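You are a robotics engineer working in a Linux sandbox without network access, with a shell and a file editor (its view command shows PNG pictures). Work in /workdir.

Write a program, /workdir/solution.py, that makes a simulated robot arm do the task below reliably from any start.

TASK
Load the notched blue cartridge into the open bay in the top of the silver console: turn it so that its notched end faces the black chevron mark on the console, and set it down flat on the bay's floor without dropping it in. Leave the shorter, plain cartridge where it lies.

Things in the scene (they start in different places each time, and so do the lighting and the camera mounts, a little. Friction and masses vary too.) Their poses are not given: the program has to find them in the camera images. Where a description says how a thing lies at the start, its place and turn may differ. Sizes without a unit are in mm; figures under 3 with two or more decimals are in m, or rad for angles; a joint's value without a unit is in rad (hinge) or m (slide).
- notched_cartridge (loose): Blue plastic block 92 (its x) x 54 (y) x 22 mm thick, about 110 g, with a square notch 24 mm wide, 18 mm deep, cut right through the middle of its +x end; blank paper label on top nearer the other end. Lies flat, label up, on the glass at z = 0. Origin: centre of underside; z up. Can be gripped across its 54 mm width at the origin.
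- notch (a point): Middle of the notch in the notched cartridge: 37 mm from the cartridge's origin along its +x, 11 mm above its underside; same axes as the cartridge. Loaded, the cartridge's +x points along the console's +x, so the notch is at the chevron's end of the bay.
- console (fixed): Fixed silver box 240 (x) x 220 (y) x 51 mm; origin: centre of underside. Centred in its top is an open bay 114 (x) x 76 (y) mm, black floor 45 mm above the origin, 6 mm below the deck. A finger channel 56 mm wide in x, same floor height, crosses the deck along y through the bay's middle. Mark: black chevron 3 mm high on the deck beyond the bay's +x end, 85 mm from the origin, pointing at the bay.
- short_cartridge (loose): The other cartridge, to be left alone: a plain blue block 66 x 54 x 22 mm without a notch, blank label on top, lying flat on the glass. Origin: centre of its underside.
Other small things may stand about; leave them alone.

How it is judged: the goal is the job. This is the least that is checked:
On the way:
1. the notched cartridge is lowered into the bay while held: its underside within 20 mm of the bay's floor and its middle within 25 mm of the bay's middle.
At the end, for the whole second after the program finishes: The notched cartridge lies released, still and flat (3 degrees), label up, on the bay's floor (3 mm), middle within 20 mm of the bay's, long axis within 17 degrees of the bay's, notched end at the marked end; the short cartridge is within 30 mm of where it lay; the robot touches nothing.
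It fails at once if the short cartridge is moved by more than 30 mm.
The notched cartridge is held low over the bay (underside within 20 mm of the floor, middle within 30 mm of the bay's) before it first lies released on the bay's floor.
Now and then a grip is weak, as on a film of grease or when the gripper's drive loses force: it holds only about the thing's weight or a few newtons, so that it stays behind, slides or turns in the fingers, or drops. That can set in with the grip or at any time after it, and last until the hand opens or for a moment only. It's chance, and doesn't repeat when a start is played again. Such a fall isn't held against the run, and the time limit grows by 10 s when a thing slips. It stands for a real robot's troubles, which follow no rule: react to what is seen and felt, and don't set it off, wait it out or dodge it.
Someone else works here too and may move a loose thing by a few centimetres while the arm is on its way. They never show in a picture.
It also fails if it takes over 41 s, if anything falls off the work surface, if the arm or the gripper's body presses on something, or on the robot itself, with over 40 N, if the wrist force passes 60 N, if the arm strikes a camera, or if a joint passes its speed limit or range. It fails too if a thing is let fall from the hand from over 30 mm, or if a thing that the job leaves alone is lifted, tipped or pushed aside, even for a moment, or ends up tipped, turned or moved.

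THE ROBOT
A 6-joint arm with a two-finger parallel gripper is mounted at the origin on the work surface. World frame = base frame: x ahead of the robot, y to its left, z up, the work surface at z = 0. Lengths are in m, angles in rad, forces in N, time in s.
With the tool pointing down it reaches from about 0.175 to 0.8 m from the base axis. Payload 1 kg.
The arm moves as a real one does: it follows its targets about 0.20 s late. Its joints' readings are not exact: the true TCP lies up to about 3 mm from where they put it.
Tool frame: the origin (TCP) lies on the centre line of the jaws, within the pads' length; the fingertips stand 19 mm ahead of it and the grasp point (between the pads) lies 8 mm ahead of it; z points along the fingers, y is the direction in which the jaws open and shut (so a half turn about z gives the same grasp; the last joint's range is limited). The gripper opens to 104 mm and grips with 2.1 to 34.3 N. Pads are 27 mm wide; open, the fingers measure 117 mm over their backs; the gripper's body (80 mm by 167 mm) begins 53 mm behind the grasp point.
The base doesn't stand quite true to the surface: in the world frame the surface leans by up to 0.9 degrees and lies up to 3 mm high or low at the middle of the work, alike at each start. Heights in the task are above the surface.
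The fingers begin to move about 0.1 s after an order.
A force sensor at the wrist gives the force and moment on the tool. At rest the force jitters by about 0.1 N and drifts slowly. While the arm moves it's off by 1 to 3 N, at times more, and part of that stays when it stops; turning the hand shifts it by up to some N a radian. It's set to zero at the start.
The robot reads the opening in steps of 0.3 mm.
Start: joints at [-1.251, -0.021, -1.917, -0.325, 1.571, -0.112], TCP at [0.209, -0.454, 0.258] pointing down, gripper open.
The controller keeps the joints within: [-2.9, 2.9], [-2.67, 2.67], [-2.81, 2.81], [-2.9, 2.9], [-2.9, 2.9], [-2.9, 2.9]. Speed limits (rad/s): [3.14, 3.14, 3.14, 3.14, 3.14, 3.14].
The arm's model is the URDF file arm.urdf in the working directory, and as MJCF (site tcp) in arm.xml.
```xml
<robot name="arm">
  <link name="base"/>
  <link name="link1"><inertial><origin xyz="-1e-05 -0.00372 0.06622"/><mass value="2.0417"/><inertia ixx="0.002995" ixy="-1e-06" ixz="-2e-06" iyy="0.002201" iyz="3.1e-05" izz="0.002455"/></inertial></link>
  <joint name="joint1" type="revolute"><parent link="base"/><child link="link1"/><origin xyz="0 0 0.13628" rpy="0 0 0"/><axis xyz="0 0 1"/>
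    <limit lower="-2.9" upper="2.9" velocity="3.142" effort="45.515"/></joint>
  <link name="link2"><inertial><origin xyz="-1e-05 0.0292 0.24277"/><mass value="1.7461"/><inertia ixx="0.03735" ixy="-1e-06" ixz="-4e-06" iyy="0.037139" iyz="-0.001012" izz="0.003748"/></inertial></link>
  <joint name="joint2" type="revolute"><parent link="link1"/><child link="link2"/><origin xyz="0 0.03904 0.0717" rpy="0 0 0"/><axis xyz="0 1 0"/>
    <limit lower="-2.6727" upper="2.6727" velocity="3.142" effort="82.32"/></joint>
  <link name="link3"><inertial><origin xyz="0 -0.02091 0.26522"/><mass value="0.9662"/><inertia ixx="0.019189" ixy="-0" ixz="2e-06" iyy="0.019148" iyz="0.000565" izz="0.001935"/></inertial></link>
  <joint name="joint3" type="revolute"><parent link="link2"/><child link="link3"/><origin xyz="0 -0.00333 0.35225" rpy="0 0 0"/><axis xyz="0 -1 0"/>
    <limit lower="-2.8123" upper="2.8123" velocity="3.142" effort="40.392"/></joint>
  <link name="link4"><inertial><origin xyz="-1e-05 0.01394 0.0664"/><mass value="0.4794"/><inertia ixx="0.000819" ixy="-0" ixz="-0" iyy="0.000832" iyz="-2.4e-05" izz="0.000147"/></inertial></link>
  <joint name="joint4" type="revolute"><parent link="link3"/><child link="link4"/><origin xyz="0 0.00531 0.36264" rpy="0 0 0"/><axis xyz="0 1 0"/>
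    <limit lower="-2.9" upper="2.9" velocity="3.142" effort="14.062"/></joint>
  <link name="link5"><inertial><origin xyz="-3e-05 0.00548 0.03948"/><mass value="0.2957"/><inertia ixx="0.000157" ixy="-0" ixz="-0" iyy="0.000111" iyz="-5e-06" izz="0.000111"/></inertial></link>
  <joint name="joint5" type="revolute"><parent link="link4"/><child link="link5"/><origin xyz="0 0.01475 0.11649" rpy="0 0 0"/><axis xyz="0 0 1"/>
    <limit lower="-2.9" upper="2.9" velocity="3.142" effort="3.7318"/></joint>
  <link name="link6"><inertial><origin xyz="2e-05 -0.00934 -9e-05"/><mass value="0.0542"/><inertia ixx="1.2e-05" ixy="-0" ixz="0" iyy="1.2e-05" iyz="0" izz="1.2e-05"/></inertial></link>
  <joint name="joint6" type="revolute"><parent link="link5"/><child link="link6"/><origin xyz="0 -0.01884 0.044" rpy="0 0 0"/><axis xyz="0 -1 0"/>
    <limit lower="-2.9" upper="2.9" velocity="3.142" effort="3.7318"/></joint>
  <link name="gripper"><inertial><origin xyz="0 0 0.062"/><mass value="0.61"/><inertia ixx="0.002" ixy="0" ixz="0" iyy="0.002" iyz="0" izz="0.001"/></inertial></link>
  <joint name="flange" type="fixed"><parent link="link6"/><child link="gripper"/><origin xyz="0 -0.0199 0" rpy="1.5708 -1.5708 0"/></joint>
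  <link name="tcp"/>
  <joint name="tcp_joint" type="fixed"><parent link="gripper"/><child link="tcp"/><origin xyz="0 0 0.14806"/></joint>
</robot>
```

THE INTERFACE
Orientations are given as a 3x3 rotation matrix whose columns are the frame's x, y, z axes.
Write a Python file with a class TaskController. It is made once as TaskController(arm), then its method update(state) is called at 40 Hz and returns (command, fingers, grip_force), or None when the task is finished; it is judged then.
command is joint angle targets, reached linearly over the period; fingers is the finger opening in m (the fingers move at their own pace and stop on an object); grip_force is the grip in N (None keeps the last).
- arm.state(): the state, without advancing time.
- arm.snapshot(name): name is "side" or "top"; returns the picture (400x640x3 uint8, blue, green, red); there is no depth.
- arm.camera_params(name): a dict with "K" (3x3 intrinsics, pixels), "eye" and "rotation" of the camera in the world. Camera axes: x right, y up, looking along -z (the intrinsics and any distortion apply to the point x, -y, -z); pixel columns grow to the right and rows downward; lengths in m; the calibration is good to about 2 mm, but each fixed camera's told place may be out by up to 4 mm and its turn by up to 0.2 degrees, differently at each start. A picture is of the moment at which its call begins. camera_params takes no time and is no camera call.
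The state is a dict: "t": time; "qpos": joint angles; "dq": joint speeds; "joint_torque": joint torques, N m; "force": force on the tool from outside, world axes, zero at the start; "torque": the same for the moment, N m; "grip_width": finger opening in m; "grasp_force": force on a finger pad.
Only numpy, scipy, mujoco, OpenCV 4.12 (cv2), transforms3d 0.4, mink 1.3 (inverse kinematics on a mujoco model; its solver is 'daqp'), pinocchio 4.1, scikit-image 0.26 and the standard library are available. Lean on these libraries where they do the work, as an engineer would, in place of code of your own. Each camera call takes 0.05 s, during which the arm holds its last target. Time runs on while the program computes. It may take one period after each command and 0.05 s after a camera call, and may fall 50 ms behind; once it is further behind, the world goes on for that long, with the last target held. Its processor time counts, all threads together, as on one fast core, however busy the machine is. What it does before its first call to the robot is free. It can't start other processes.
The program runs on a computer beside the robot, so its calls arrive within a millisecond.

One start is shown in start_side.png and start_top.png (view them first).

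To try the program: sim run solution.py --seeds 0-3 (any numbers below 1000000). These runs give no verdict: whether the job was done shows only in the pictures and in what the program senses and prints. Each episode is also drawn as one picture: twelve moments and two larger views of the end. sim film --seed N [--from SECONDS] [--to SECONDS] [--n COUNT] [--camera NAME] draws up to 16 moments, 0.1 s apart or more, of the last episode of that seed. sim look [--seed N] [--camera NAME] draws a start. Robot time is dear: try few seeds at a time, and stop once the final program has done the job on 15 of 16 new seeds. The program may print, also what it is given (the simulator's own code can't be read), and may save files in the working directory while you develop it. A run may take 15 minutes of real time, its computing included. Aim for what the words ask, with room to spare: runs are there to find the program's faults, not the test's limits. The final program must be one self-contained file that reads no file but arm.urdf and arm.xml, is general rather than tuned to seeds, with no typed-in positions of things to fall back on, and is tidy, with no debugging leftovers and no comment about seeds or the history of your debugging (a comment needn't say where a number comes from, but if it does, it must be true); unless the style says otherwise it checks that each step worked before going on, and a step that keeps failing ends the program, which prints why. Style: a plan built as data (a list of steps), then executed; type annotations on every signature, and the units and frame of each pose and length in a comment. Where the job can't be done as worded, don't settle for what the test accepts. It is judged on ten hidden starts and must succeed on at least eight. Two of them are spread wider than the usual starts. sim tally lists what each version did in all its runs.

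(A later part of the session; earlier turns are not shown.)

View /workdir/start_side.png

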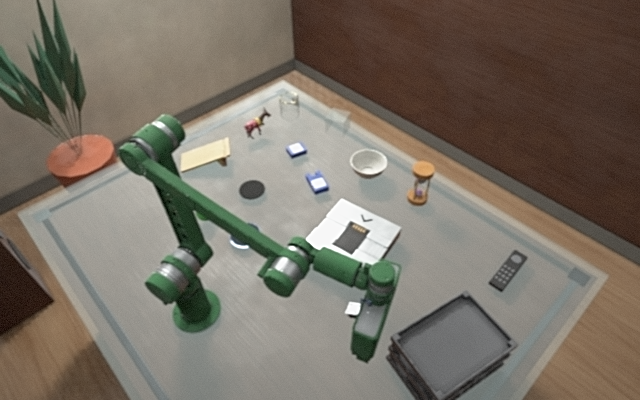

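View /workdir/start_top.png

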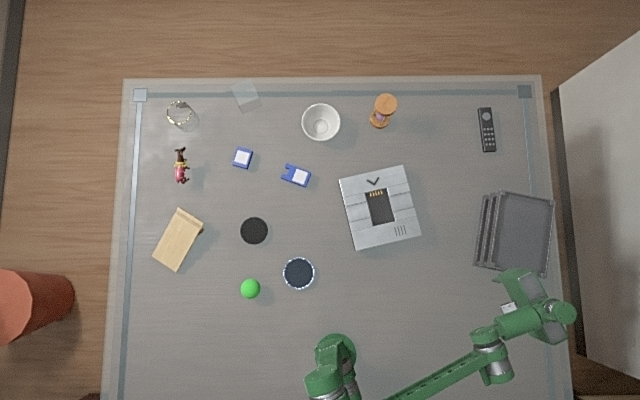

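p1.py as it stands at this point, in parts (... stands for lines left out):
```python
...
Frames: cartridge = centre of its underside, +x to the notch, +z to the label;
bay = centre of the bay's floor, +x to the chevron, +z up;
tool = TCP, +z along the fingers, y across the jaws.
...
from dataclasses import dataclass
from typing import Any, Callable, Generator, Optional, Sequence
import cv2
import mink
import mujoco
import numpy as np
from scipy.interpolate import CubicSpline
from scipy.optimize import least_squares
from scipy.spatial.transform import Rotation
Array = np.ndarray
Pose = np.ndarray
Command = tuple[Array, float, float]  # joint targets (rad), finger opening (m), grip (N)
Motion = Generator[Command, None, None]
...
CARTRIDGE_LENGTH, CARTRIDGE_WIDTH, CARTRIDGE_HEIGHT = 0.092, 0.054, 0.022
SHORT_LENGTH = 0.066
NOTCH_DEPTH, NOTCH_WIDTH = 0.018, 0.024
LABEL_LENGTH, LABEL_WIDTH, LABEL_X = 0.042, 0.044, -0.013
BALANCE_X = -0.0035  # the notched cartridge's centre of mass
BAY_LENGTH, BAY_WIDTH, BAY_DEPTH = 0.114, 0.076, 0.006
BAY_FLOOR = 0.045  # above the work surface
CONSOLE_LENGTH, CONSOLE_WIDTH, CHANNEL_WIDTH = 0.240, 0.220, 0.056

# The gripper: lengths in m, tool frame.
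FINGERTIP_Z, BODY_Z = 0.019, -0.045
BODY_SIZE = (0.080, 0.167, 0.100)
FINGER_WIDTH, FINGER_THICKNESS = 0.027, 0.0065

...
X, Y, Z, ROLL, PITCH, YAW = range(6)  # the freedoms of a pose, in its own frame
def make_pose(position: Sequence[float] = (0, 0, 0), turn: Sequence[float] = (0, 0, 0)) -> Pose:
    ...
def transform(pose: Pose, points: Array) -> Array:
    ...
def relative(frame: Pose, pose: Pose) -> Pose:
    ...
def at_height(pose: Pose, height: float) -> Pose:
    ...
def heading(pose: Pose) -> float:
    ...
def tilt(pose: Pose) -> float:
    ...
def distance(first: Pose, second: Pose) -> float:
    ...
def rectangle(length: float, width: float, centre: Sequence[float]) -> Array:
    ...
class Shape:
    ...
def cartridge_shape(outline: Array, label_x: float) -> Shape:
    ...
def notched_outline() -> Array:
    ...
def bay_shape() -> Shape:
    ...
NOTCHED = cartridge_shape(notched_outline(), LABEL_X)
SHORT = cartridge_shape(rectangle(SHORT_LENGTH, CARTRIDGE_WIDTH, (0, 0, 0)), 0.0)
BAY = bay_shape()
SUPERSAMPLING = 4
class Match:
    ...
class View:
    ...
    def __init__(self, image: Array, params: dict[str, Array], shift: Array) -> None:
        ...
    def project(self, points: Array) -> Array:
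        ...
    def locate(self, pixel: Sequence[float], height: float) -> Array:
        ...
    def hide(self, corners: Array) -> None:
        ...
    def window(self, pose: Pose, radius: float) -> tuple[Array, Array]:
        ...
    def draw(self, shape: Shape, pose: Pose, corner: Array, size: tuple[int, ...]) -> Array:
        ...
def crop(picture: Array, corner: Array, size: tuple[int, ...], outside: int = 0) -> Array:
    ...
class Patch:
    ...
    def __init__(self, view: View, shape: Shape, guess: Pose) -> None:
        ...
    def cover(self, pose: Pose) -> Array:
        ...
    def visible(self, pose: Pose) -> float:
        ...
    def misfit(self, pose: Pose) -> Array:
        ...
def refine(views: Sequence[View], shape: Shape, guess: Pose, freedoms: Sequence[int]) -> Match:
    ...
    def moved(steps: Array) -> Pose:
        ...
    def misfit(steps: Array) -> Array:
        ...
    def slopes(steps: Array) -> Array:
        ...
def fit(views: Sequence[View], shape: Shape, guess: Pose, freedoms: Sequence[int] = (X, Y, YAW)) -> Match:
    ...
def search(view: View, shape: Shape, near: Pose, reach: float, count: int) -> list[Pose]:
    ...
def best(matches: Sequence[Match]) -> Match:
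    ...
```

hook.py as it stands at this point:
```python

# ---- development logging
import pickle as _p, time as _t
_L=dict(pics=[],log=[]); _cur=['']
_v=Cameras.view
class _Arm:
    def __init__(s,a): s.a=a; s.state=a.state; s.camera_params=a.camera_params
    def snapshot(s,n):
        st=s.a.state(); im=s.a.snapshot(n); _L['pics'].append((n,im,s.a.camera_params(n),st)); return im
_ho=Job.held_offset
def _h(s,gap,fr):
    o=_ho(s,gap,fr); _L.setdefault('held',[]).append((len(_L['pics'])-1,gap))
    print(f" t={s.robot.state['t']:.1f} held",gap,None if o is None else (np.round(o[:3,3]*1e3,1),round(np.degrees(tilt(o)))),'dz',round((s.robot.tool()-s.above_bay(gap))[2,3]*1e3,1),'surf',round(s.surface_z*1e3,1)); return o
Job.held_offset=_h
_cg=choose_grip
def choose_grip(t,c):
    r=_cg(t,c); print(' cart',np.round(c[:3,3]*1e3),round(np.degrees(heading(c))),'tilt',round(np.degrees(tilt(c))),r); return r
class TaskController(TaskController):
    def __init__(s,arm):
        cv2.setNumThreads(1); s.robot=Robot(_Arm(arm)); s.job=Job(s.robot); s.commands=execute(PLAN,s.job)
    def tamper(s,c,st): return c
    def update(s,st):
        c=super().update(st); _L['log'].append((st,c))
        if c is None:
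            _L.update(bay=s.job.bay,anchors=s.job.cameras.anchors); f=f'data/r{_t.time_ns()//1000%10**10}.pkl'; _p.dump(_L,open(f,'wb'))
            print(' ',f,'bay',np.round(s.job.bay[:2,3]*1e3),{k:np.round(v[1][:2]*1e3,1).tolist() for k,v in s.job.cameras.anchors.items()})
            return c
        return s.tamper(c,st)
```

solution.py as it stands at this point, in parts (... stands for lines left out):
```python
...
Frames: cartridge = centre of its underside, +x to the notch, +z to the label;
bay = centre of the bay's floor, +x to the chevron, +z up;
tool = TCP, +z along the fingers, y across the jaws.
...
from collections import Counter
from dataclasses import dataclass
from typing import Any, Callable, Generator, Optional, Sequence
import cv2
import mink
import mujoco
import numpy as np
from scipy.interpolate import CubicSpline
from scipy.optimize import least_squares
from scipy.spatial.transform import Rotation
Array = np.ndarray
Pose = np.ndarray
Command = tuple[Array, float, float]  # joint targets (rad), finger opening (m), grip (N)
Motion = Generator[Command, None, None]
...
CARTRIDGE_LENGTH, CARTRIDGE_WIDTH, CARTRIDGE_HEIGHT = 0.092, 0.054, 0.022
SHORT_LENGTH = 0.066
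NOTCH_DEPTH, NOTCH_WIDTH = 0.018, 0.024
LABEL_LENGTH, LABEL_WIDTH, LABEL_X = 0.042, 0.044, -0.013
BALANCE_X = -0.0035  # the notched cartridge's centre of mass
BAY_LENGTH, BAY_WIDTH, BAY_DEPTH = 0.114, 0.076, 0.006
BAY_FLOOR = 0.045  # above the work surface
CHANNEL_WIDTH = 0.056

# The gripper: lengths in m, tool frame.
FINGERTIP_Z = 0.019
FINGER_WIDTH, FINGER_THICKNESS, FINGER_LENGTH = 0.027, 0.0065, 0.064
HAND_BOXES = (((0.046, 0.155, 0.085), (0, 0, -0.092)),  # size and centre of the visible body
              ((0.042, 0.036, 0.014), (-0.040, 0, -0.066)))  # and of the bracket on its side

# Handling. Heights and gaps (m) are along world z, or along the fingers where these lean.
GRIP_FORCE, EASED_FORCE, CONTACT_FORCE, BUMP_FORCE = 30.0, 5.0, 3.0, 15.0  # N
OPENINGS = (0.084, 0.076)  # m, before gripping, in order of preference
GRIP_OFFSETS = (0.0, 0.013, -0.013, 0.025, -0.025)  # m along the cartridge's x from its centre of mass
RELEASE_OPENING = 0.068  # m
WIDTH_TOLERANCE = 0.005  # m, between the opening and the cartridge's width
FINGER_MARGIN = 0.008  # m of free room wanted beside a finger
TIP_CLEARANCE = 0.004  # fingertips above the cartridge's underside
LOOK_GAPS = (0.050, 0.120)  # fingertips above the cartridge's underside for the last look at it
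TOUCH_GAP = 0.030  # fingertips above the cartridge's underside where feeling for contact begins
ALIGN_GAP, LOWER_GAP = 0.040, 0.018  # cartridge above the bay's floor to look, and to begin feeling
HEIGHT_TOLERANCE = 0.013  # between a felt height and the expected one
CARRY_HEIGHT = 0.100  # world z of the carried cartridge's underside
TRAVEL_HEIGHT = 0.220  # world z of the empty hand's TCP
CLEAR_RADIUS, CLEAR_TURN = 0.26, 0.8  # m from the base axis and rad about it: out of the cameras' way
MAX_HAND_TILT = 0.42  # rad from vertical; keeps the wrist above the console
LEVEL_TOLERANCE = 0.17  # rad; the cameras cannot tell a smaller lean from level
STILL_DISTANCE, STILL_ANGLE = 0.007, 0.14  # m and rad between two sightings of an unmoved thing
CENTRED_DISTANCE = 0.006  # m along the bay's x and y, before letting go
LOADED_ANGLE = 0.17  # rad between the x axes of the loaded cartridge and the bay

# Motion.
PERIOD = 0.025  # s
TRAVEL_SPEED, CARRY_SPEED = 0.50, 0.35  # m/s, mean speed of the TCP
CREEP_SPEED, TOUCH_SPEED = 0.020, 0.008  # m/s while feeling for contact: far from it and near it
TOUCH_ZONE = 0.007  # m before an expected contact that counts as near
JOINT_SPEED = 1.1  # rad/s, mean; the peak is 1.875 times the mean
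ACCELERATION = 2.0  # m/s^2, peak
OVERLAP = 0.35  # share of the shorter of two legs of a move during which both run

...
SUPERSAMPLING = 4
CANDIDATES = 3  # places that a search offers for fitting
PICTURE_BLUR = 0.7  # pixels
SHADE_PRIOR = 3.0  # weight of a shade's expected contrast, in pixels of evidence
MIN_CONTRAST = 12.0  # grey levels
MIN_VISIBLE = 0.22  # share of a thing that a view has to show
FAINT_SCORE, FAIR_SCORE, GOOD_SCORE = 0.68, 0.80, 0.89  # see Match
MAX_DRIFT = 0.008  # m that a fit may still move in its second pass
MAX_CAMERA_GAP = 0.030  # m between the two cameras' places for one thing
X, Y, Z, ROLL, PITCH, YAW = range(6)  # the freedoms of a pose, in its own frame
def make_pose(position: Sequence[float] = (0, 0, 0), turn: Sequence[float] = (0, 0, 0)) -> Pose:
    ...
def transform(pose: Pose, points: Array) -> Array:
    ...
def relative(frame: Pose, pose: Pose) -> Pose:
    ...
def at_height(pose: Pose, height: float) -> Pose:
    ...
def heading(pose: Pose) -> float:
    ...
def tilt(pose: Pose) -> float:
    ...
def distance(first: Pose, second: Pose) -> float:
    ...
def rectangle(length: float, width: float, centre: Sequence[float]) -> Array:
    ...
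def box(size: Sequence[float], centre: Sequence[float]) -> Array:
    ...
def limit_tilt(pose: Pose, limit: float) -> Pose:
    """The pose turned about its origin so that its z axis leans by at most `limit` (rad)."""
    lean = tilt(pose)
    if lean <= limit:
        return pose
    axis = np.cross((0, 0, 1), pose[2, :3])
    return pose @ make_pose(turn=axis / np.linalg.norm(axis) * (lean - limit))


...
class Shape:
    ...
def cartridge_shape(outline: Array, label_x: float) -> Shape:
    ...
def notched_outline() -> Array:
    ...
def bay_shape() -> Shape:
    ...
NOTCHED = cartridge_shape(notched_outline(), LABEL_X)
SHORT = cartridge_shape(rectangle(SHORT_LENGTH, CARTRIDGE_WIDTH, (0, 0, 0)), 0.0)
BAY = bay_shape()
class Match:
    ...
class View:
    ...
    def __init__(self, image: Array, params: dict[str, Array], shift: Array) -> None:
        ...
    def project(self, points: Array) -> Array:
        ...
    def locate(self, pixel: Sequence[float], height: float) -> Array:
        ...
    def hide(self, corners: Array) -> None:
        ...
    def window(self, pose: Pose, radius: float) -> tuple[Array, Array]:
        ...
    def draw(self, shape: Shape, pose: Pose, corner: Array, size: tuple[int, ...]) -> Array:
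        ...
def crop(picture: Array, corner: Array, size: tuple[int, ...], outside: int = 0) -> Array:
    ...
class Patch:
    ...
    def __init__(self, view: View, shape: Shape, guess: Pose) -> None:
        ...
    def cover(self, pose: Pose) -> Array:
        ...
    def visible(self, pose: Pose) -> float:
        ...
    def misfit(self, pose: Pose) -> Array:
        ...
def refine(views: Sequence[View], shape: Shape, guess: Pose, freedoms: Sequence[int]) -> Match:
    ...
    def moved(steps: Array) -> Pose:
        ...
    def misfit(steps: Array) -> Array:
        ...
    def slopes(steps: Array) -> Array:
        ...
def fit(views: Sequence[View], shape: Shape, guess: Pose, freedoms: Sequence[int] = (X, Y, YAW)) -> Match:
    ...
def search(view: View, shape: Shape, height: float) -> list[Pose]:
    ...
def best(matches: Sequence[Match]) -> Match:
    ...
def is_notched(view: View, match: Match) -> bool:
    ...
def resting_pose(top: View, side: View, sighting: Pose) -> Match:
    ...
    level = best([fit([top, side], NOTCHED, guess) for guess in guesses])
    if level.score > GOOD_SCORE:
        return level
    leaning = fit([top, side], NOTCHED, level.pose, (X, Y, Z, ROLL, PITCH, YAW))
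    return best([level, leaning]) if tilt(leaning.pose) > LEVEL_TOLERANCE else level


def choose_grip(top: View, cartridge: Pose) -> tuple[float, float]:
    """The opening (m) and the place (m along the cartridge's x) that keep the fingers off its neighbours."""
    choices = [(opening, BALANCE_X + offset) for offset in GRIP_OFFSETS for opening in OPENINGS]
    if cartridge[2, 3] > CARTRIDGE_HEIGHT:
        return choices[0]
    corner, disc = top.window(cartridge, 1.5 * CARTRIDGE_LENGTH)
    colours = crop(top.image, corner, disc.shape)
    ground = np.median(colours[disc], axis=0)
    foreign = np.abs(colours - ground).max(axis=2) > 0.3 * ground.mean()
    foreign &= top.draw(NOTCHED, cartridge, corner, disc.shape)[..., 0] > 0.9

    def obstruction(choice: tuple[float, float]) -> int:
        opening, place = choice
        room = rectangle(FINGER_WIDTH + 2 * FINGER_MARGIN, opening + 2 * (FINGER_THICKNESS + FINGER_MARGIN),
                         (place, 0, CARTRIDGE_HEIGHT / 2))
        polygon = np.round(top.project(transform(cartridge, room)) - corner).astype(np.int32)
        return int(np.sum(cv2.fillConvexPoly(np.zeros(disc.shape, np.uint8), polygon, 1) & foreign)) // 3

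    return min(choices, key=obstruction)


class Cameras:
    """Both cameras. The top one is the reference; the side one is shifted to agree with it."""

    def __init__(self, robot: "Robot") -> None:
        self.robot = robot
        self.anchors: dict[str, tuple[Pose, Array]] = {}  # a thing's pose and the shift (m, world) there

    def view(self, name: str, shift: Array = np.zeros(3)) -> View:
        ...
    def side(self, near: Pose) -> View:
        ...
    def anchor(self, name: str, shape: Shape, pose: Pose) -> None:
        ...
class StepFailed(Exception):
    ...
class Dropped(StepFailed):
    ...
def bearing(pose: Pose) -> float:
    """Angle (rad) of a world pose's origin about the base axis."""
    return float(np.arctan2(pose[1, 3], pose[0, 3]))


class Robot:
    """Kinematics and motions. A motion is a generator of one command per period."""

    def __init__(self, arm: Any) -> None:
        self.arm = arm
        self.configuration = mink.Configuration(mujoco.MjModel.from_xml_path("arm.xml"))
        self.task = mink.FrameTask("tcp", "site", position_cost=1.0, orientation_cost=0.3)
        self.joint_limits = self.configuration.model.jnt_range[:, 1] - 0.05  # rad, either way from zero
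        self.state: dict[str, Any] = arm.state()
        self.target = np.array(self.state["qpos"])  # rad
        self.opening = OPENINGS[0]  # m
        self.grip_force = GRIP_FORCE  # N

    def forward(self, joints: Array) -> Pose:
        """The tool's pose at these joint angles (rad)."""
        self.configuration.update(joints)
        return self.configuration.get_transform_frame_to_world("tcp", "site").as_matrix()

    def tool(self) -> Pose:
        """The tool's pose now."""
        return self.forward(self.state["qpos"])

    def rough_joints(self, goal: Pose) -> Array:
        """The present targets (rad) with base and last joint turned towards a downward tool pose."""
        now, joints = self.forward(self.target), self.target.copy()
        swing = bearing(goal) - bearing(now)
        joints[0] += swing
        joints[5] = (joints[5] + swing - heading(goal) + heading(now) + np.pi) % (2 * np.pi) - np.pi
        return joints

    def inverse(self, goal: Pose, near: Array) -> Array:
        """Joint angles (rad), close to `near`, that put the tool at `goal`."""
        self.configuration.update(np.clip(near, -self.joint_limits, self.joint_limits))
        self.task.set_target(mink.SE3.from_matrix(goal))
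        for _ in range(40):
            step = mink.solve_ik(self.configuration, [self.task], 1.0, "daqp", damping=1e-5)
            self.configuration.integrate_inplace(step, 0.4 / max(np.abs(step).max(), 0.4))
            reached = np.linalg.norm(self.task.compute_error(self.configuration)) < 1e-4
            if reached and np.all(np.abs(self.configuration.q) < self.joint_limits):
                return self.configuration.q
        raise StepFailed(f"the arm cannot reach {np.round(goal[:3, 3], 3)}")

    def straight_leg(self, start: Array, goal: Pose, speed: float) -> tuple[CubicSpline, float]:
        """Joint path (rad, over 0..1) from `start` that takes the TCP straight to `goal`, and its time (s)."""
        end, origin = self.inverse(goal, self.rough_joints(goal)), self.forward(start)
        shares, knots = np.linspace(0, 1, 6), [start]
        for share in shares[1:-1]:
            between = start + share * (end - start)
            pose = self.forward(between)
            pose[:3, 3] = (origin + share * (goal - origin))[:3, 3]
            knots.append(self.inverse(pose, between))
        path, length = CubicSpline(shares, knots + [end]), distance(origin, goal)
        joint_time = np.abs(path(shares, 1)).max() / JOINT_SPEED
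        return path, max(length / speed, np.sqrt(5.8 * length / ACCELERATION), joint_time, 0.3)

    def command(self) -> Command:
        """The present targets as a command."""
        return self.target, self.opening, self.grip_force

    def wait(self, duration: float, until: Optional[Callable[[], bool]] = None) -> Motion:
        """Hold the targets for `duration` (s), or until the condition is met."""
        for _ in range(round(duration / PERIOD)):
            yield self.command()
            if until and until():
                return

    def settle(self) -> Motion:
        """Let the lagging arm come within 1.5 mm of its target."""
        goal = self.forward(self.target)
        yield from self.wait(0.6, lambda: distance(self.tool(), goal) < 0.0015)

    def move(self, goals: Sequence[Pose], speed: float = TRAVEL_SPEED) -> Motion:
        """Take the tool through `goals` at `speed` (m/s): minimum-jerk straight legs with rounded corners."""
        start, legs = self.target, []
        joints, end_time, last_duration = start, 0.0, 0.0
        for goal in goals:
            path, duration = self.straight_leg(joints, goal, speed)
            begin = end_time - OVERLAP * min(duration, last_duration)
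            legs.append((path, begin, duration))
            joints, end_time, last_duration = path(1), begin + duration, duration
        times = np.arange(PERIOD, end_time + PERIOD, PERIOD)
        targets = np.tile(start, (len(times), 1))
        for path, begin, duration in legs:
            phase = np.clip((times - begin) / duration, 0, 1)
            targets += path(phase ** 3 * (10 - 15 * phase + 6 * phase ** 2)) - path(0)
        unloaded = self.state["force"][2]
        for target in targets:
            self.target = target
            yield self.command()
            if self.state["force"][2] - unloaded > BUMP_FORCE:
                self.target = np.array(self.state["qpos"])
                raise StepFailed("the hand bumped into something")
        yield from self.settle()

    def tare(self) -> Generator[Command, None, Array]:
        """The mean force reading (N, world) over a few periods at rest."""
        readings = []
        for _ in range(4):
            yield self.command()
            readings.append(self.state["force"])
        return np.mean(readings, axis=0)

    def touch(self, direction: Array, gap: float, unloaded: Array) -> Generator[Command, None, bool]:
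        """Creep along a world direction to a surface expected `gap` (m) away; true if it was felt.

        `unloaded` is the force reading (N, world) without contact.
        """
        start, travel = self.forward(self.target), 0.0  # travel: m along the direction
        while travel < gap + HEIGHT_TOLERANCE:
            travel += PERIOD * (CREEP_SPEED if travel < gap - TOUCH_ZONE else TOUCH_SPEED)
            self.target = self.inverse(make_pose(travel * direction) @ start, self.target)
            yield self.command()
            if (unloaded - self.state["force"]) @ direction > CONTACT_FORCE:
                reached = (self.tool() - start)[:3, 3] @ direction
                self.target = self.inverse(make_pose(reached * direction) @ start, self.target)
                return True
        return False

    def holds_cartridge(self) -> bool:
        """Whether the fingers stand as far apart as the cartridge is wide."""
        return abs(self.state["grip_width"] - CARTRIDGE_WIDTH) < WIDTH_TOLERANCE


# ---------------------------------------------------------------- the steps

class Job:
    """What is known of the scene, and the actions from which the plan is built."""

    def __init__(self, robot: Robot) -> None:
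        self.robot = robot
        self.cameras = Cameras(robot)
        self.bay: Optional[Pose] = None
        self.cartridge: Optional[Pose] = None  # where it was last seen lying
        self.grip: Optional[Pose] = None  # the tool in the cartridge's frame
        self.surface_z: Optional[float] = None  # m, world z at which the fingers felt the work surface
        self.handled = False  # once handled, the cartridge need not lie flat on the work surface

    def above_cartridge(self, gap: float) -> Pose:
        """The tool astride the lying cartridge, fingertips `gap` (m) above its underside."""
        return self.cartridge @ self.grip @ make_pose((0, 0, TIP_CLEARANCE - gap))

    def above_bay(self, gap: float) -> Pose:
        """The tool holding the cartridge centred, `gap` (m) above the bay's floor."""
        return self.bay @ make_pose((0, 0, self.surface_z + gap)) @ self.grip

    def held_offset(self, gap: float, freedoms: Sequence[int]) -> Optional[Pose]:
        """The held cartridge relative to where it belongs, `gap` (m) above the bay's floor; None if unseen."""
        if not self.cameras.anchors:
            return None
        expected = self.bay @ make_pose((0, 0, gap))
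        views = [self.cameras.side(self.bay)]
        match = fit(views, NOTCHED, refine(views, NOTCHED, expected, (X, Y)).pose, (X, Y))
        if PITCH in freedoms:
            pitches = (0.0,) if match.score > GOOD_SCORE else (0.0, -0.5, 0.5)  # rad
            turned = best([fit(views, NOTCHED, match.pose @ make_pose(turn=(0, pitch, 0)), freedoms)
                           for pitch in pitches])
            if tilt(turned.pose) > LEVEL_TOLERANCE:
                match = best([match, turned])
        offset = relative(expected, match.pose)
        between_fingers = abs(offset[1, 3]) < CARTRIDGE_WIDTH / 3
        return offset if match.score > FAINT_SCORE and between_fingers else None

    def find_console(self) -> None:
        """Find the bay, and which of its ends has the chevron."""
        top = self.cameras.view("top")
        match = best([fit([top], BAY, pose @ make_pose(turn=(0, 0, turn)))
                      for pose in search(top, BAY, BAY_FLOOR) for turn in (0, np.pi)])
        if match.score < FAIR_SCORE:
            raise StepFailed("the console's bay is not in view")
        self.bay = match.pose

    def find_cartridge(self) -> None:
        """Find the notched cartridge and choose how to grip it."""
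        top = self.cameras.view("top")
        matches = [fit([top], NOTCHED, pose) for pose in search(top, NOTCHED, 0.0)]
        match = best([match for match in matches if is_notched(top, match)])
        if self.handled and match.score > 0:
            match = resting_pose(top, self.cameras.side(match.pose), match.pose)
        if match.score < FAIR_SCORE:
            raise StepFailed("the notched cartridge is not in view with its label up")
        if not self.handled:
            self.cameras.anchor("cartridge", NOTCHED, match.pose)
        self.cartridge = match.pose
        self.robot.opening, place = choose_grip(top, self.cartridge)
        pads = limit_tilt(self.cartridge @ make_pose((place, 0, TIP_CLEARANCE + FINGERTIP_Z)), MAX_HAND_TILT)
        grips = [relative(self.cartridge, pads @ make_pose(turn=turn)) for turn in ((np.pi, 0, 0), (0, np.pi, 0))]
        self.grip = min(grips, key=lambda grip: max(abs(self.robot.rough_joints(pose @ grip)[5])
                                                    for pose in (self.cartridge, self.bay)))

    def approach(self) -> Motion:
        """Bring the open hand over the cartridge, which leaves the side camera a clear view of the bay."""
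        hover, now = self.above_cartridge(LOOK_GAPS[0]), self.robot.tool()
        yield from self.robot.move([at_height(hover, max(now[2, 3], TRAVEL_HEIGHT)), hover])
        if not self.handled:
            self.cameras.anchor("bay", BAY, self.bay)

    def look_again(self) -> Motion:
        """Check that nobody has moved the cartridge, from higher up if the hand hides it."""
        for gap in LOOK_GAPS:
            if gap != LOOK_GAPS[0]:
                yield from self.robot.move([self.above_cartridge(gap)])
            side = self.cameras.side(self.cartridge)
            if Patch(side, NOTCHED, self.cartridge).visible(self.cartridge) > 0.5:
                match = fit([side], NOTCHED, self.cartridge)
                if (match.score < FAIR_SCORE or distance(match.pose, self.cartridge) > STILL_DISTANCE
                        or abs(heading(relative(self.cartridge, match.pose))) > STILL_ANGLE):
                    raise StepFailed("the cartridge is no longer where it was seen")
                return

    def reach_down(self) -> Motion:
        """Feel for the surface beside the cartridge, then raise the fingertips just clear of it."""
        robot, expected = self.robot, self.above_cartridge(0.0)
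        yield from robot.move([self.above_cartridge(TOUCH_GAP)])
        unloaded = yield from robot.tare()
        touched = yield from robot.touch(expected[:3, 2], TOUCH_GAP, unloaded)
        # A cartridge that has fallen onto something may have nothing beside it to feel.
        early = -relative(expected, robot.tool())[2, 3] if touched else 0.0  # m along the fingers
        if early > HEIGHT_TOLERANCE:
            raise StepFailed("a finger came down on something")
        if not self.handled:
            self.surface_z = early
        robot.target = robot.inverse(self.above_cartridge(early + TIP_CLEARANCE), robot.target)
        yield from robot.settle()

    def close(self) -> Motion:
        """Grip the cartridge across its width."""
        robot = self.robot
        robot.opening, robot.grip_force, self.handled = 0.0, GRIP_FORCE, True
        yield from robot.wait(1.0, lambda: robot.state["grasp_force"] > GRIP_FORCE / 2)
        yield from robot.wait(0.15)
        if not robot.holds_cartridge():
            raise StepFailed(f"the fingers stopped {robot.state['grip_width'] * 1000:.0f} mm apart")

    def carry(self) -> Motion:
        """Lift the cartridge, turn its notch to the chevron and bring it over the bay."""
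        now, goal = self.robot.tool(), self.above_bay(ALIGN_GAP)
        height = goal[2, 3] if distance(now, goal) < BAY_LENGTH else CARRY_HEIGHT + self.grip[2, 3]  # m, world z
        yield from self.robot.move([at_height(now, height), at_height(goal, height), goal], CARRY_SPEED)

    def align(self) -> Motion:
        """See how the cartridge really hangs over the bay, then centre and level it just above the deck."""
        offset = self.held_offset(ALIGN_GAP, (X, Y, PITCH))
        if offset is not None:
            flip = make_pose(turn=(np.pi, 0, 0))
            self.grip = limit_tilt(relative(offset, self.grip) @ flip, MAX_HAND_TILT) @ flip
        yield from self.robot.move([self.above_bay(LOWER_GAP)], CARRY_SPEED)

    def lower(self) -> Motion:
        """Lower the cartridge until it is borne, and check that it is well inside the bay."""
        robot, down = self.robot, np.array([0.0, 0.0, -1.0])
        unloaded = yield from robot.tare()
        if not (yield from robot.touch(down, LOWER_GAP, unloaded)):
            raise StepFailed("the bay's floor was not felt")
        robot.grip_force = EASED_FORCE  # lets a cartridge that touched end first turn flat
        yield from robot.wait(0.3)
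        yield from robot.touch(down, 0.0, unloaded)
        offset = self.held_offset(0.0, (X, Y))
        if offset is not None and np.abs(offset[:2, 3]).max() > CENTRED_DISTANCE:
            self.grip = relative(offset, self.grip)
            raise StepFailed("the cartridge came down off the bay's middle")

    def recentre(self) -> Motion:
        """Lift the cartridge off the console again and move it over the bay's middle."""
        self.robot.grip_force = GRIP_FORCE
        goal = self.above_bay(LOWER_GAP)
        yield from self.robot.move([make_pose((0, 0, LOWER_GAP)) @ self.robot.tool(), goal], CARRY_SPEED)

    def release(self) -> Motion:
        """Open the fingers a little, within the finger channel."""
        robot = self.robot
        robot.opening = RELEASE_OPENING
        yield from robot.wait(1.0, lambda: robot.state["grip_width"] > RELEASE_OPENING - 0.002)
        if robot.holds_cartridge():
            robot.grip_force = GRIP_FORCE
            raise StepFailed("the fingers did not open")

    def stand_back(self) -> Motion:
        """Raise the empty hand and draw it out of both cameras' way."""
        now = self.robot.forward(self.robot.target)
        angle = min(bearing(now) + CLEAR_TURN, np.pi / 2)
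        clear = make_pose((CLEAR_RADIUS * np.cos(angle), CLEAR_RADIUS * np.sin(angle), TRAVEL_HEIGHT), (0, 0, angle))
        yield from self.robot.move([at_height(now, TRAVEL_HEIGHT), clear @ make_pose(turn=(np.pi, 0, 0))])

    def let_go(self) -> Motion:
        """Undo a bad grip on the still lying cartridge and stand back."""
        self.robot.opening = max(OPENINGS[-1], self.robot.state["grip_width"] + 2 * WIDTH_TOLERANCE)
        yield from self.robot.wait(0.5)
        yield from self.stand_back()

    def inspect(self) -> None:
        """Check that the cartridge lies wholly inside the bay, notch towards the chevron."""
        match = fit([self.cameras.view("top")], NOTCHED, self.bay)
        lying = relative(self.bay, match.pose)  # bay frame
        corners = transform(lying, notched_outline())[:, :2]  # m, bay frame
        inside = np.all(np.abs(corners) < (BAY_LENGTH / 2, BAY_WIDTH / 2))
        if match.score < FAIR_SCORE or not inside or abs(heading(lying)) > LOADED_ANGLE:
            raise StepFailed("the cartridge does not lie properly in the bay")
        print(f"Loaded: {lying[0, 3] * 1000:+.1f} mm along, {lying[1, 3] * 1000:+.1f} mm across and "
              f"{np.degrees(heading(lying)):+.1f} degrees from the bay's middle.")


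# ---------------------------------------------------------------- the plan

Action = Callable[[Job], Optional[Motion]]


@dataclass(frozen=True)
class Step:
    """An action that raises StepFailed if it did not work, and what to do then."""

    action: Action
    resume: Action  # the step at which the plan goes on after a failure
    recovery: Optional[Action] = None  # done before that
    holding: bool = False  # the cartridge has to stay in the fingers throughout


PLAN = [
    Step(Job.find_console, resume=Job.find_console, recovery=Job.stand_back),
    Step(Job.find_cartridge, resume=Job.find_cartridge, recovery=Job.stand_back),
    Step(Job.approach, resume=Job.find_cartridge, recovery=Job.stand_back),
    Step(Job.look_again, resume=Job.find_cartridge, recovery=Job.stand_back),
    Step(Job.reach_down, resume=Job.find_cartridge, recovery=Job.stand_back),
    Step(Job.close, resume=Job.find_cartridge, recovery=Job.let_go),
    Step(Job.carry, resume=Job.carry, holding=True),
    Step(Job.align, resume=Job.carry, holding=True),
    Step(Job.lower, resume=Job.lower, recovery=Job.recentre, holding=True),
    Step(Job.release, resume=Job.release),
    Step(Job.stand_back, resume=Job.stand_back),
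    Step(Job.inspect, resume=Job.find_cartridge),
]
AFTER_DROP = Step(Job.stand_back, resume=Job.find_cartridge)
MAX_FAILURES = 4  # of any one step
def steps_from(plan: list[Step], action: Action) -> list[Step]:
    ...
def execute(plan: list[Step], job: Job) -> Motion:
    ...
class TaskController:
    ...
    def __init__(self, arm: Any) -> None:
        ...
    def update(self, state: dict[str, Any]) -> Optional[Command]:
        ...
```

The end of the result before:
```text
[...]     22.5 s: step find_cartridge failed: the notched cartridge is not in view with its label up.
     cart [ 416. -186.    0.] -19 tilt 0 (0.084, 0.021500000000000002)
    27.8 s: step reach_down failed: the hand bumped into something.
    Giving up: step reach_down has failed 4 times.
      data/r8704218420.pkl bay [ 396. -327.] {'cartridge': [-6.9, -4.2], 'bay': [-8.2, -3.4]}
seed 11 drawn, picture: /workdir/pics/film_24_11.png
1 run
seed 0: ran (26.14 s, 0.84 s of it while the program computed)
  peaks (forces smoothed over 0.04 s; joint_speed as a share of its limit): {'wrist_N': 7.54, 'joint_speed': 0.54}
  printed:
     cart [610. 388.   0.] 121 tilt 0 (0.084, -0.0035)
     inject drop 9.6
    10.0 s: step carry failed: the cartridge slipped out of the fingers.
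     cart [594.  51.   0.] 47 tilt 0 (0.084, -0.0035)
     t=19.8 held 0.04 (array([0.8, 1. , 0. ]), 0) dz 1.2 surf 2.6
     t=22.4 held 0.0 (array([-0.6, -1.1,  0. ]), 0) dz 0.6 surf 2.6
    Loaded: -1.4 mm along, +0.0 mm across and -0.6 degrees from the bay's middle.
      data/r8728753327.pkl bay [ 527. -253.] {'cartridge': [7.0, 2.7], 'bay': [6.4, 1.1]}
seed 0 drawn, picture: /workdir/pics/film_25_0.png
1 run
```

```bash
cd /workdir; python3 -c "
import cv2,numpy as np
cv2.imwrite('z.png',np.vstack([cv2.resize(cv2.imread(f'pics/film_{n}.png')[745:1075],None,fx=1.6,fy=1.6,interpolation=cv2.INTER_CUBIC) for n in ('22_4','24_11','23_10')]))"; sed -n '/^def is_notched/,$p' solution.py | wc -l
```

View /workdir/z.png

```text
464
```

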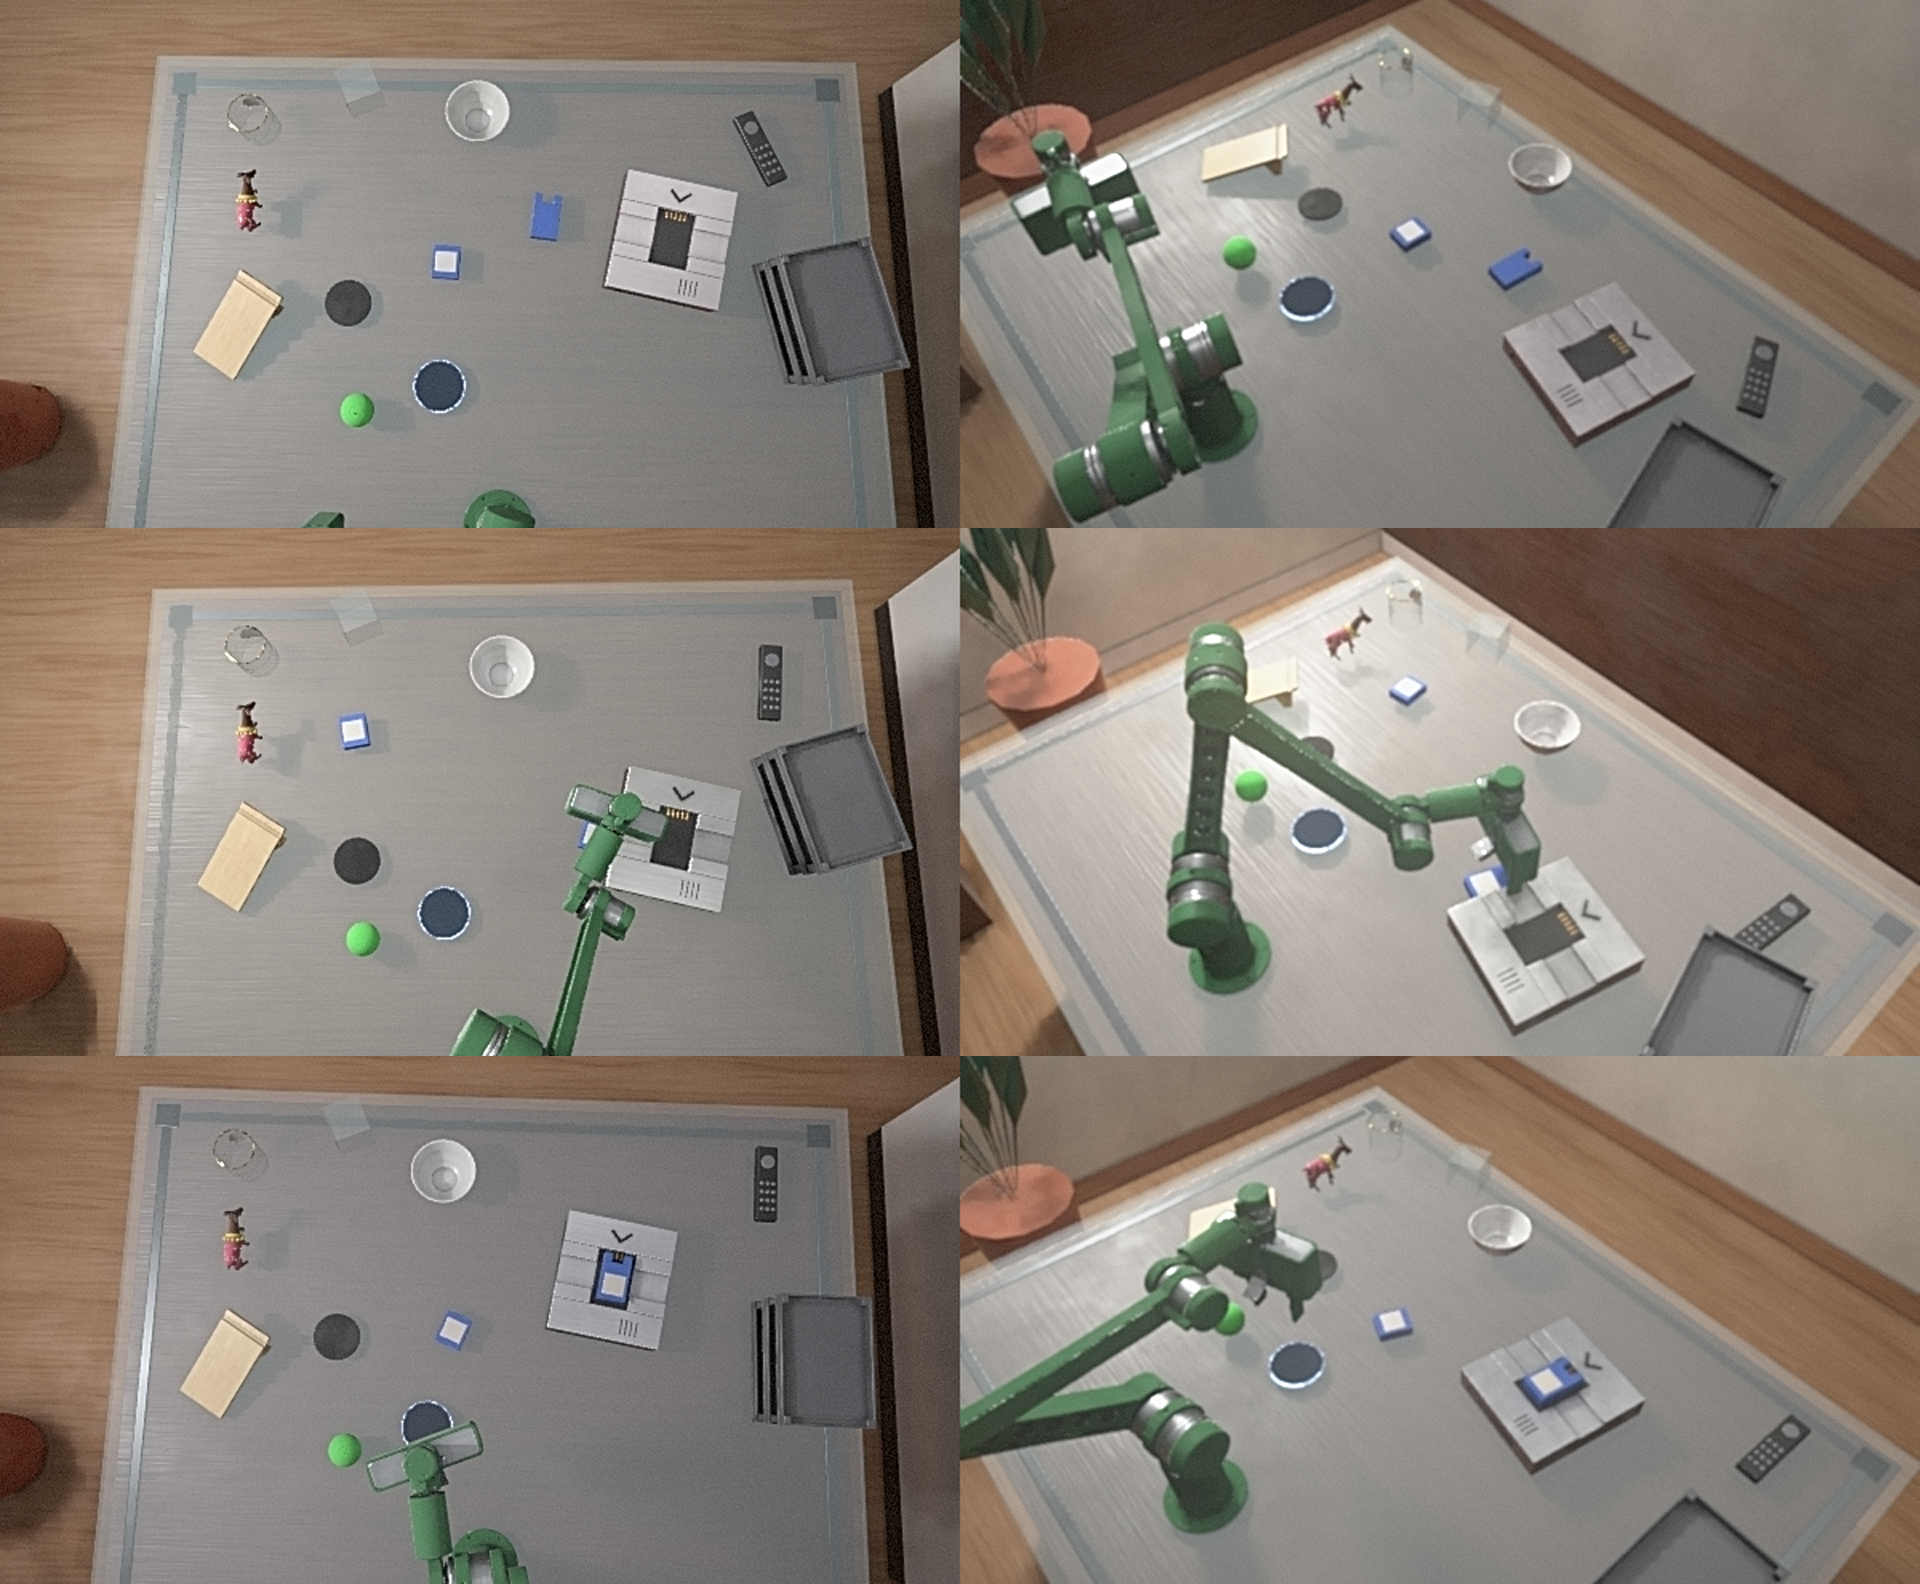

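```bash
cd /workdir; python3 - <<'E'
s=open('solution.py').read()
def rep(a,b):
    global s
    assert s.count(a)==1,a
    s=s.replace(a,b)
rep("CHANNEL_WIDTH = 0.056","CONSOLE_LENGTH, CONSOLE_WIDTH, CHANNEL_WIDTH = 0.240, 0.220, 0.056")
rep("0.50, 0.35  #","0.50, 0.25  #")
rep("LEVEL_TOLERANCE = 0.17","LEVEL_TOLERANCE = 0.24")
rep("OPENINGS = (0.084","""DRAG_FORCE, DRAG_DISTANCE = 5.0, 0.045  # N downwards and m across, to slide the cartridge
DRAG_GAIN = 0.0004  # m/s of descent per N that the drag force is short
OPENINGS = (0.084""")
a=s.index("def choose_grip");b=s.index("class Cameras")
s=s[:a]+'''def choose_grip(top: View, cartridge: Pose, bay: Pose) -> Optional[tuple[float, float]]:
    """The opening (m) and the place (m along the cartridge's x) that best keep the fingers off its neighbours.

    None if the console's wall leaves no room for a finger.
    """
    corner, disc = top.window(cartridge, 1.5 * CARTRIDGE_LENGTH)
    colours = crop(top.image, corner, disc.shape)
    ground = np.median(colours[disc], axis=0)
    foreign = np.abs(colours - ground).max(axis=2) > 0.3 * ground.mean()
    foreign &= top.draw(NOTCHED, cartridge, corner, disc.shape)[..., 0] > 0.9
    console = transform(bay, rectangle(CONSOLE_LENGTH, CONSOLE_WIDTH, (0, 0, 0)))  # m, world

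    def room(opening: float, place: float) -> Array:
        """Corners (m, world) of the area that the open fingers need."""
        span = opening + 2 * (FINGER_THICKNESS + FINGER_MARGIN)
        return transform(cartridge, rectangle(FINGER_WIDTH + 2 * FINGER_MARGIN, span, (place, 0, CARTRIDGE_HEIGHT / 2)))

    def meets_console(choice: tuple[float, float]) -> bool:
        return cv2.intersectConvexConvex(np.float32(room(*choice)[:, :2]), np.float32(console[:, :2]))[0] > 0

    def obstruction(choice: tuple[float, float]) -> int:
        polygon = np.round(top.project(room(*choice)) - corner).astype(np.int32)
        return int(np.sum(cv2.fillConvexPoly(np.zeros(disc.shape, np.uint8), polygon, 1) & foreign)) // 3

    choices = [(opening, BALANCE_X + offset) for offset in GRIP_OFFSETS for opening in OPENINGS]
    if cartridge[2, 3] > BAY_FLOOR - BAY_DEPTH:  # on the console, where nothing else stands
        return choices[0]
    return min((choice for choice in choices if not meets_console(choice)), key=obstruction, default=None)


'''+s[b:]
rep('''                raise StepFailed("the hand bumped''','''                yield from self.wait(0.4)
                raise StepFailed("the hand bumped''')
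rep('''    def holds_cartridge''','''    def drag(self, direction: Array, unloaded: Array) -> Motion:
        """Slide along a level world direction, pressing down; `unloaded` as in touch."""
        pose = self.forward(self.target)
        for _ in range(round(DRAG_DISTANCE / CREEP_SPEED / PERIOD)):
            rise = DRAG_GAIN * (self.state["force"][2] - unloaded[2] - DRAG_FORCE)  # m/s, world z
            pose[:3, 3] += PERIOD * (CREEP_SPEED * direction + (0, 0, rise))
            self.target = self.inverse(pose, self.target)
            yield self.command()

    def holds_cartridge''')
rep('"""Find the notched cartridge and choose how to grip it."""','"""Find the notched cartridge, and which of its ends has the notch."""')
rep('''        self.robot.opening, place = choose_grip(top, self.cartridge)
''','''
    def plan_grip(self) -> None:
        """Choose where the fingers go, and the half turn of the hand that suits the last joint."""
        choice = choose_grip(self.cameras.view("top"), self.cartridge, self.bay)
        if choice is None:
            raise StepFailed("the cartridge lies too close to the console to be gripped")
        self.robot.opening, place = choice
''')
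rep('''    def approach(self)''','''    def drag_clear(self) -> Motion:
        """Slide the cartridge away from the console with the shut fingertips on its top, and stand back."""
        robot = self.robot
        robot.opening, self.handled = 0.0, True
        place = relative(self.bay, self.cartridge)[:2, 3] / (CONSOLE_LENGTH, CONSOLE_WIDTH)
        axis = np.abs(place).argmax()
        above = (make_pose((0, 0, TOUCH_GAP + FINGERTIP_Z))
                 @ limit_tilt(self.cartridge @ make_pose((0, 0, CARTRIDGE_HEIGHT)), 0.0))
        hover = min((above @ turn for turn in TOOL_DOWN), key=lambda pose: abs(robot.rough_joints(pose)[5]))
        yield from robot.move([at_height(hover, TRAVEL_HEIGHT), hover])
        unloaded = yield from robot.tare()
        if (yield from robot.touch(hover[:3, 2], TOUCH_GAP, unloaded)):
            yield from robot.drag(np.sign(place[axis]) * self.bay[:3, axis], unloaded)
        yield from self.stand_back()

    def approach(self)''')
rep("pads @ make_pose(turn=turn)) for turn in ((np.pi, 0, 0), (0, np.pi, 0))]","pads @ turn) for turn in TOOL_DOWN]")
rep("flip = make_pose(turn=(np.pi, 0, 0))","flip = TOOL_DOWN[0]")
rep("clear @ make_pose(turn=(np.pi, 0, 0))","clear @ TOOL_DOWN[0]")
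rep('''the steps

class Job''','''the steps

# The two downward tool poses, relative to an upright frame, that put the jaws along its y axis.
TOOL_DOWN = (make_pose(turn=(np.pi, 0, 0)), make_pose(turn=(0, np.pi, 0)))


class Job''')
rep("self.surface_z: Optional[float] = None","self.surface_z = 0.0")
rep("robot.opening, self.handled = 0.0, True\n        place","robot.opening = 0.0\n        place")
rep("    if lean <= limit:","    if lean <= limit + 1e-6:")
open('solution.py','w').write(s)
E
sed -i 's/def choose_grip(t,c)/def choose_grip(t,c,b)/; s/_cg(t,c)/_cg(t,c,b)/' hook.py
(cat solution.py hook.py; echo "DIST=0.28; CARRY_SPEED=0.35"; cat drop.py) > inj.py; sim run inj.py --seeds 11-11
cat > turn.py <<'E'
GRIP_OFFSETS=(0.02,)
class TaskController(TaskController):
    t0=None
    def tamper(s,c,st):
        j=s.job
        if s.t0 is None and j.handled and s.robot.holds_cartridge() and s.robot.tool()[2,3]>.11: s.t0=st['t']; print(' inject loosen',round(st['t'],1))
        if s.t0 and st['t']-s.t0<.5: return c[0],(.0545 if .3<st['t']-s.t0<.355 else 0),2.1
        return c
E
cat solution.py hook.py turn.py > inj.py; sim run inj.py --seeds 4-5
```

```text
seed 11: stopped at 0.62 s: the program stopped with an error, or used up its computing time (0.62 s, 0.47 s of it while the program computed)
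  peaks (forces smoothed over 0.04 s; joint_speed as a share of its limit): {'wrist_N': 0.01, 'joint_speed': 0.0}
  printed:
    Traceback (most recent call last):
      File "/workdir/inj.py", line 877, in update
        c=super().update(st); _L['log'].append((st,c))
      File "/workdir/inj.py", line 854, in update
        return next(self.commands, None)
      File "/workdir/inj.py", line 825, in execute
        for command in step.action(job) or ():
                       ^^^^^^^^^^^^^^^^^^^^^^
      File "/workdir/inj.py", line 671, in approach
        hover, now = self.above_cartridge(LOOK_GAPS[0]), self.robot.tool()
                     ~~~~~~~~~~~~~~~~~~~~^^^^^^^^^^^^^^
      File "/workdir/inj.py", line 598, in above_cartridge
        return self.cartridge @ self.grip @ make_pose((0, 0, TIP_CLEARANCE - gap))
               ~~~~~~~~~~~~~~~^~~~~~~~~~~
    ValueError: matmul: Input operand 1 does not have enough dimensions (has 0, gufunc core with signature (n?,k),(k,m?)->(n?,m?) requires 1)
1 run
seed 4: stopped at 0.64 s: the program stopped with an error, or used up its computing time (0.64 s, 0.49 s of it while the program computed)
  peaks (forces smoothed over 0.04 s; joint_speed as a share of its limit): {'wrist_N': 0.01, 'joint_speed': 0.0}
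  printed:
    Traceback (most recent call last):
      File "/workdir/inj.py", line 877, in update
        c=super().update(st); _L['log'].append((st,c))
      File "/workdir/inj.py", line 854, in update
        return next(self.commands, None)
      File "/workdir/inj.py", line 825, in execute
        for command in step.action(job) or ():
                       ^^^^^^^^^^^^^^^^^^^^^^
      File "/workdir/inj.py", line 671, in approach
        hover, now = self.above_cartridge(LOOK_GAPS[0]), self.robot.tool()
                     ~~~~~~~~~~~~~~~~~~~~^^^^^^^^^^^^^^
      File "/workdir/inj.py", line 598, in above_cartridge
        return self.cartridge @ self.grip @ make_pose((0, 0, TIP_CLEARANCE - gap))
               ~~~~~~~~~~~~~~~^~~~~~~~~~~
    ValueError: matmul: Input operand 1 does not have enough dimensions (has 0, gufunc core with signature (n?,k),(k,m?)->(n?,m?) requires 1)
seed 5: stopped at 0.68 s: the program stopped with an error, or used up its computing time (0.68 s, 0.53 s of it while the program computed)
  peaks (forces smoothed over 0.04 s; joint_speed as a share of its limit): {'wrist_N': 0.01, 'joint_speed': 0.0}
  printed:
    Traceback (most recent call last):
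      File "/workdir/inj.py", line 877, in update
        c=super().update(st); _L['log'].append((st,c))
      File "/workdir/inj.py", line 854, in update
        return next(self.commands, None)
      File "/workdir/inj.py", line 825, in execute
        for command in step.action(job) or ():
                       ^^^^^^^^^^^^^^^^^^^^^^
      File "/workdir/inj.py", line 671, in approach
        hover, now = self.above_cartridge(LOOK_GAPS[0]), self.robot.tool()
                     ~~~~~~~~~~~~~~~~~~~~^^^^^^^^^^^^^^
      File "/workdir/inj.py", line 598, in above_cartridge
        return self.cartridge @ self.grip @ make_pose((0, 0, TIP_CLEARANCE - gap))
               ~~~~~~~~~~~~~~~^~~~~~~~~~~
    ValueError: matmul: Input operand 1 does not have enough dimensions (has 0, gufunc core with signature (n?,k),(k,m?)->(n?,m?) requires 1)
2 run
```

```bash
cd /workdir; grep -q "Step(Job.plan_grip" solution.py || sed -i 's/^    Step(Job.approach, /    Step(Job.plan_grip, resume=Job.find_cartridge, recovery=Job.drag_clear),\n&/' solution.py; grep -A15 '^PLAN' solution.py
(cat solution.py hook.py; echo "DIST=0.28; CARRY_SPEED=0.35"; cat drop.py) > inj.py; sim run inj.py --seeds 11-11
cat solution.py hook.py turn.py > inj.py; sim run inj.py --seeds 4-5
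```

```text
PLAN = [
    Step(Job.find_console, resume=Job.find_console, recovery=Job.stand_back),
    Step(Job.find_cartridge, resume=Job.find_cartridge, recovery=Job.stand_back),
    Step(Job.plan_grip, resume=Job.find_cartridge, recovery=Job.drag_clear),
    Step(Job.approach, resume=Job.find_cartridge, recovery=Job.stand_back),
    Step(Job.look_again, resume=Job.find_cartridge, recovery=Job.stand_back),
    Step(Job.reach_down, resume=Job.find_cartridge, recovery=Job.stand_back),
    Step(Job.close, resume=Job.find_cartridge, recovery=Job.let_go),
    Step(Job.carry, resume=Job.carry, holding=True),
    Step(Job.align, resume=Job.carry, holding=True),
    Step(Job.lower, resume=Job.lower, recovery=Job.recentre, holding=True),
    Step(Job.release, resume=Job.release),
    Step(Job.stand_back, resume=Job.stand_back),
    Step(Job.inspect, resume=Job.find_cartridge),
]
AFTER_DROP = Step(Job.stand_back, resume=Job.find_cartridge)
seed 11: ran (31.06 s, 1.33 s of it while the program computed)
  peaks (forces smoothed over 0.04 s; joint_speed as a share of its limit): {'wrist_N': 8.08, 'joint_speed': 0.61}
  printed:
     cart [416.  38.   0.] 47 tilt 0 (0.084, -0.0035)
     inject drop 6.9
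    7.2 s: step carry failed: the cartridge slipped out of the fingers.
     cart [ 415. -180.    0.] -27 tilt 0 None
    9.1 s: step plan_grip failed: the cartridge lies too close to the console to be gripped.
     cart [ 425. -137.    0.] -28 tilt 0 (0.084, -0.0035)
     t=24.7 held 0.04 (array([ 0.1, -0.1,  0. ]), 0) dz 0.8 surf 4.2
     t=27.4 held 0.0 (array([-0.2, -3.3,  0. ]), 0) dz 0.0 surf 4.2
    Loaded: -0.7 mm along, -2.0 mm across and -0.3 degrees from the bay's middle.
      data/r5004806436.pkl bay [ 396. -327.] {'cartridge': [-7.0, -4.2], 'bay': [-8.2, -3.5]}
seed 11 drawn, picture: /workdir/pics/film_29_11.png
1 run
seed 4: ran (35.75 s, 1.35 s of it while the program computed)
  peaks (forces smoothed over 0.04 s; joint_speed as a share of its limit): {'wrist_N': 6.27, 'joint_speed': 0.5}
  printed:
     cart [615. 192.   0.] 57 tilt 0 (0.084, 0.0165)
     inject loosen 8.0
    8.3 s: step carry failed: the cartridge slipped out of the fingers.
     cart [613. 151.   0.] 39 tilt 0 (0.084, 0.0165)
    17.3 s: step carry failed: the cartridge slipped out of the fingers.
     cart [613. 151.   0.] 39 tilt 0 (0.084, 0.0165)
     t=29.1 held 0.04 (array([ 3.2, -0.1,  0. ]), 0) dz 1.0 surf 2.5
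     t=31.8 held 0.0 (array([ 0.2, -0.9,  0. ]), 0) dz 0.4 surf 2.5
    Loaded: -3.6 mm along, -2.0 mm across and -0.5 degrees from the bay's middle.
      data/r5057259207.pkl bay [ 548. -333.] {'cartridge': [1.7, -2.1], 'bay': [-1.8, -1.6]}
seed 5: ran (16.76 s, 0.63 s of it while the program computed)
  peaks (forces smoothed over 0.04 s; joint_speed as a share of its limit): {'wrist_N': 8.57, 'joint_speed': 0.62}
  printed:
     cart [420. 152.   0.] 41 tilt 0 (0.084, 0.0165)
     inject loosen 7.3
     t=8.8 held 0.04 (array([-3.5,  2. ,  0. ]), 0) dz 0.9 surf 4.1
     t=12.2 held 0.0 (array([ 0.2, -2.4,  0. ]), 0) dz -1.2 surf 4.1
    Loaded: +2.5 mm along, -2.4 mm across and -1.1 degrees from the bay's middle.
      data/r5026796292.pkl bay [ 528. -160.] {'cartridge': [-1.9, -4.4], 'bay': [-4.2, -1.2]}
seed 4 drawn, picture: /workdir/pics/film_31_4.png
seed 5 drawn, picture: /workdir/pics/film_31_5.png
2 run
```

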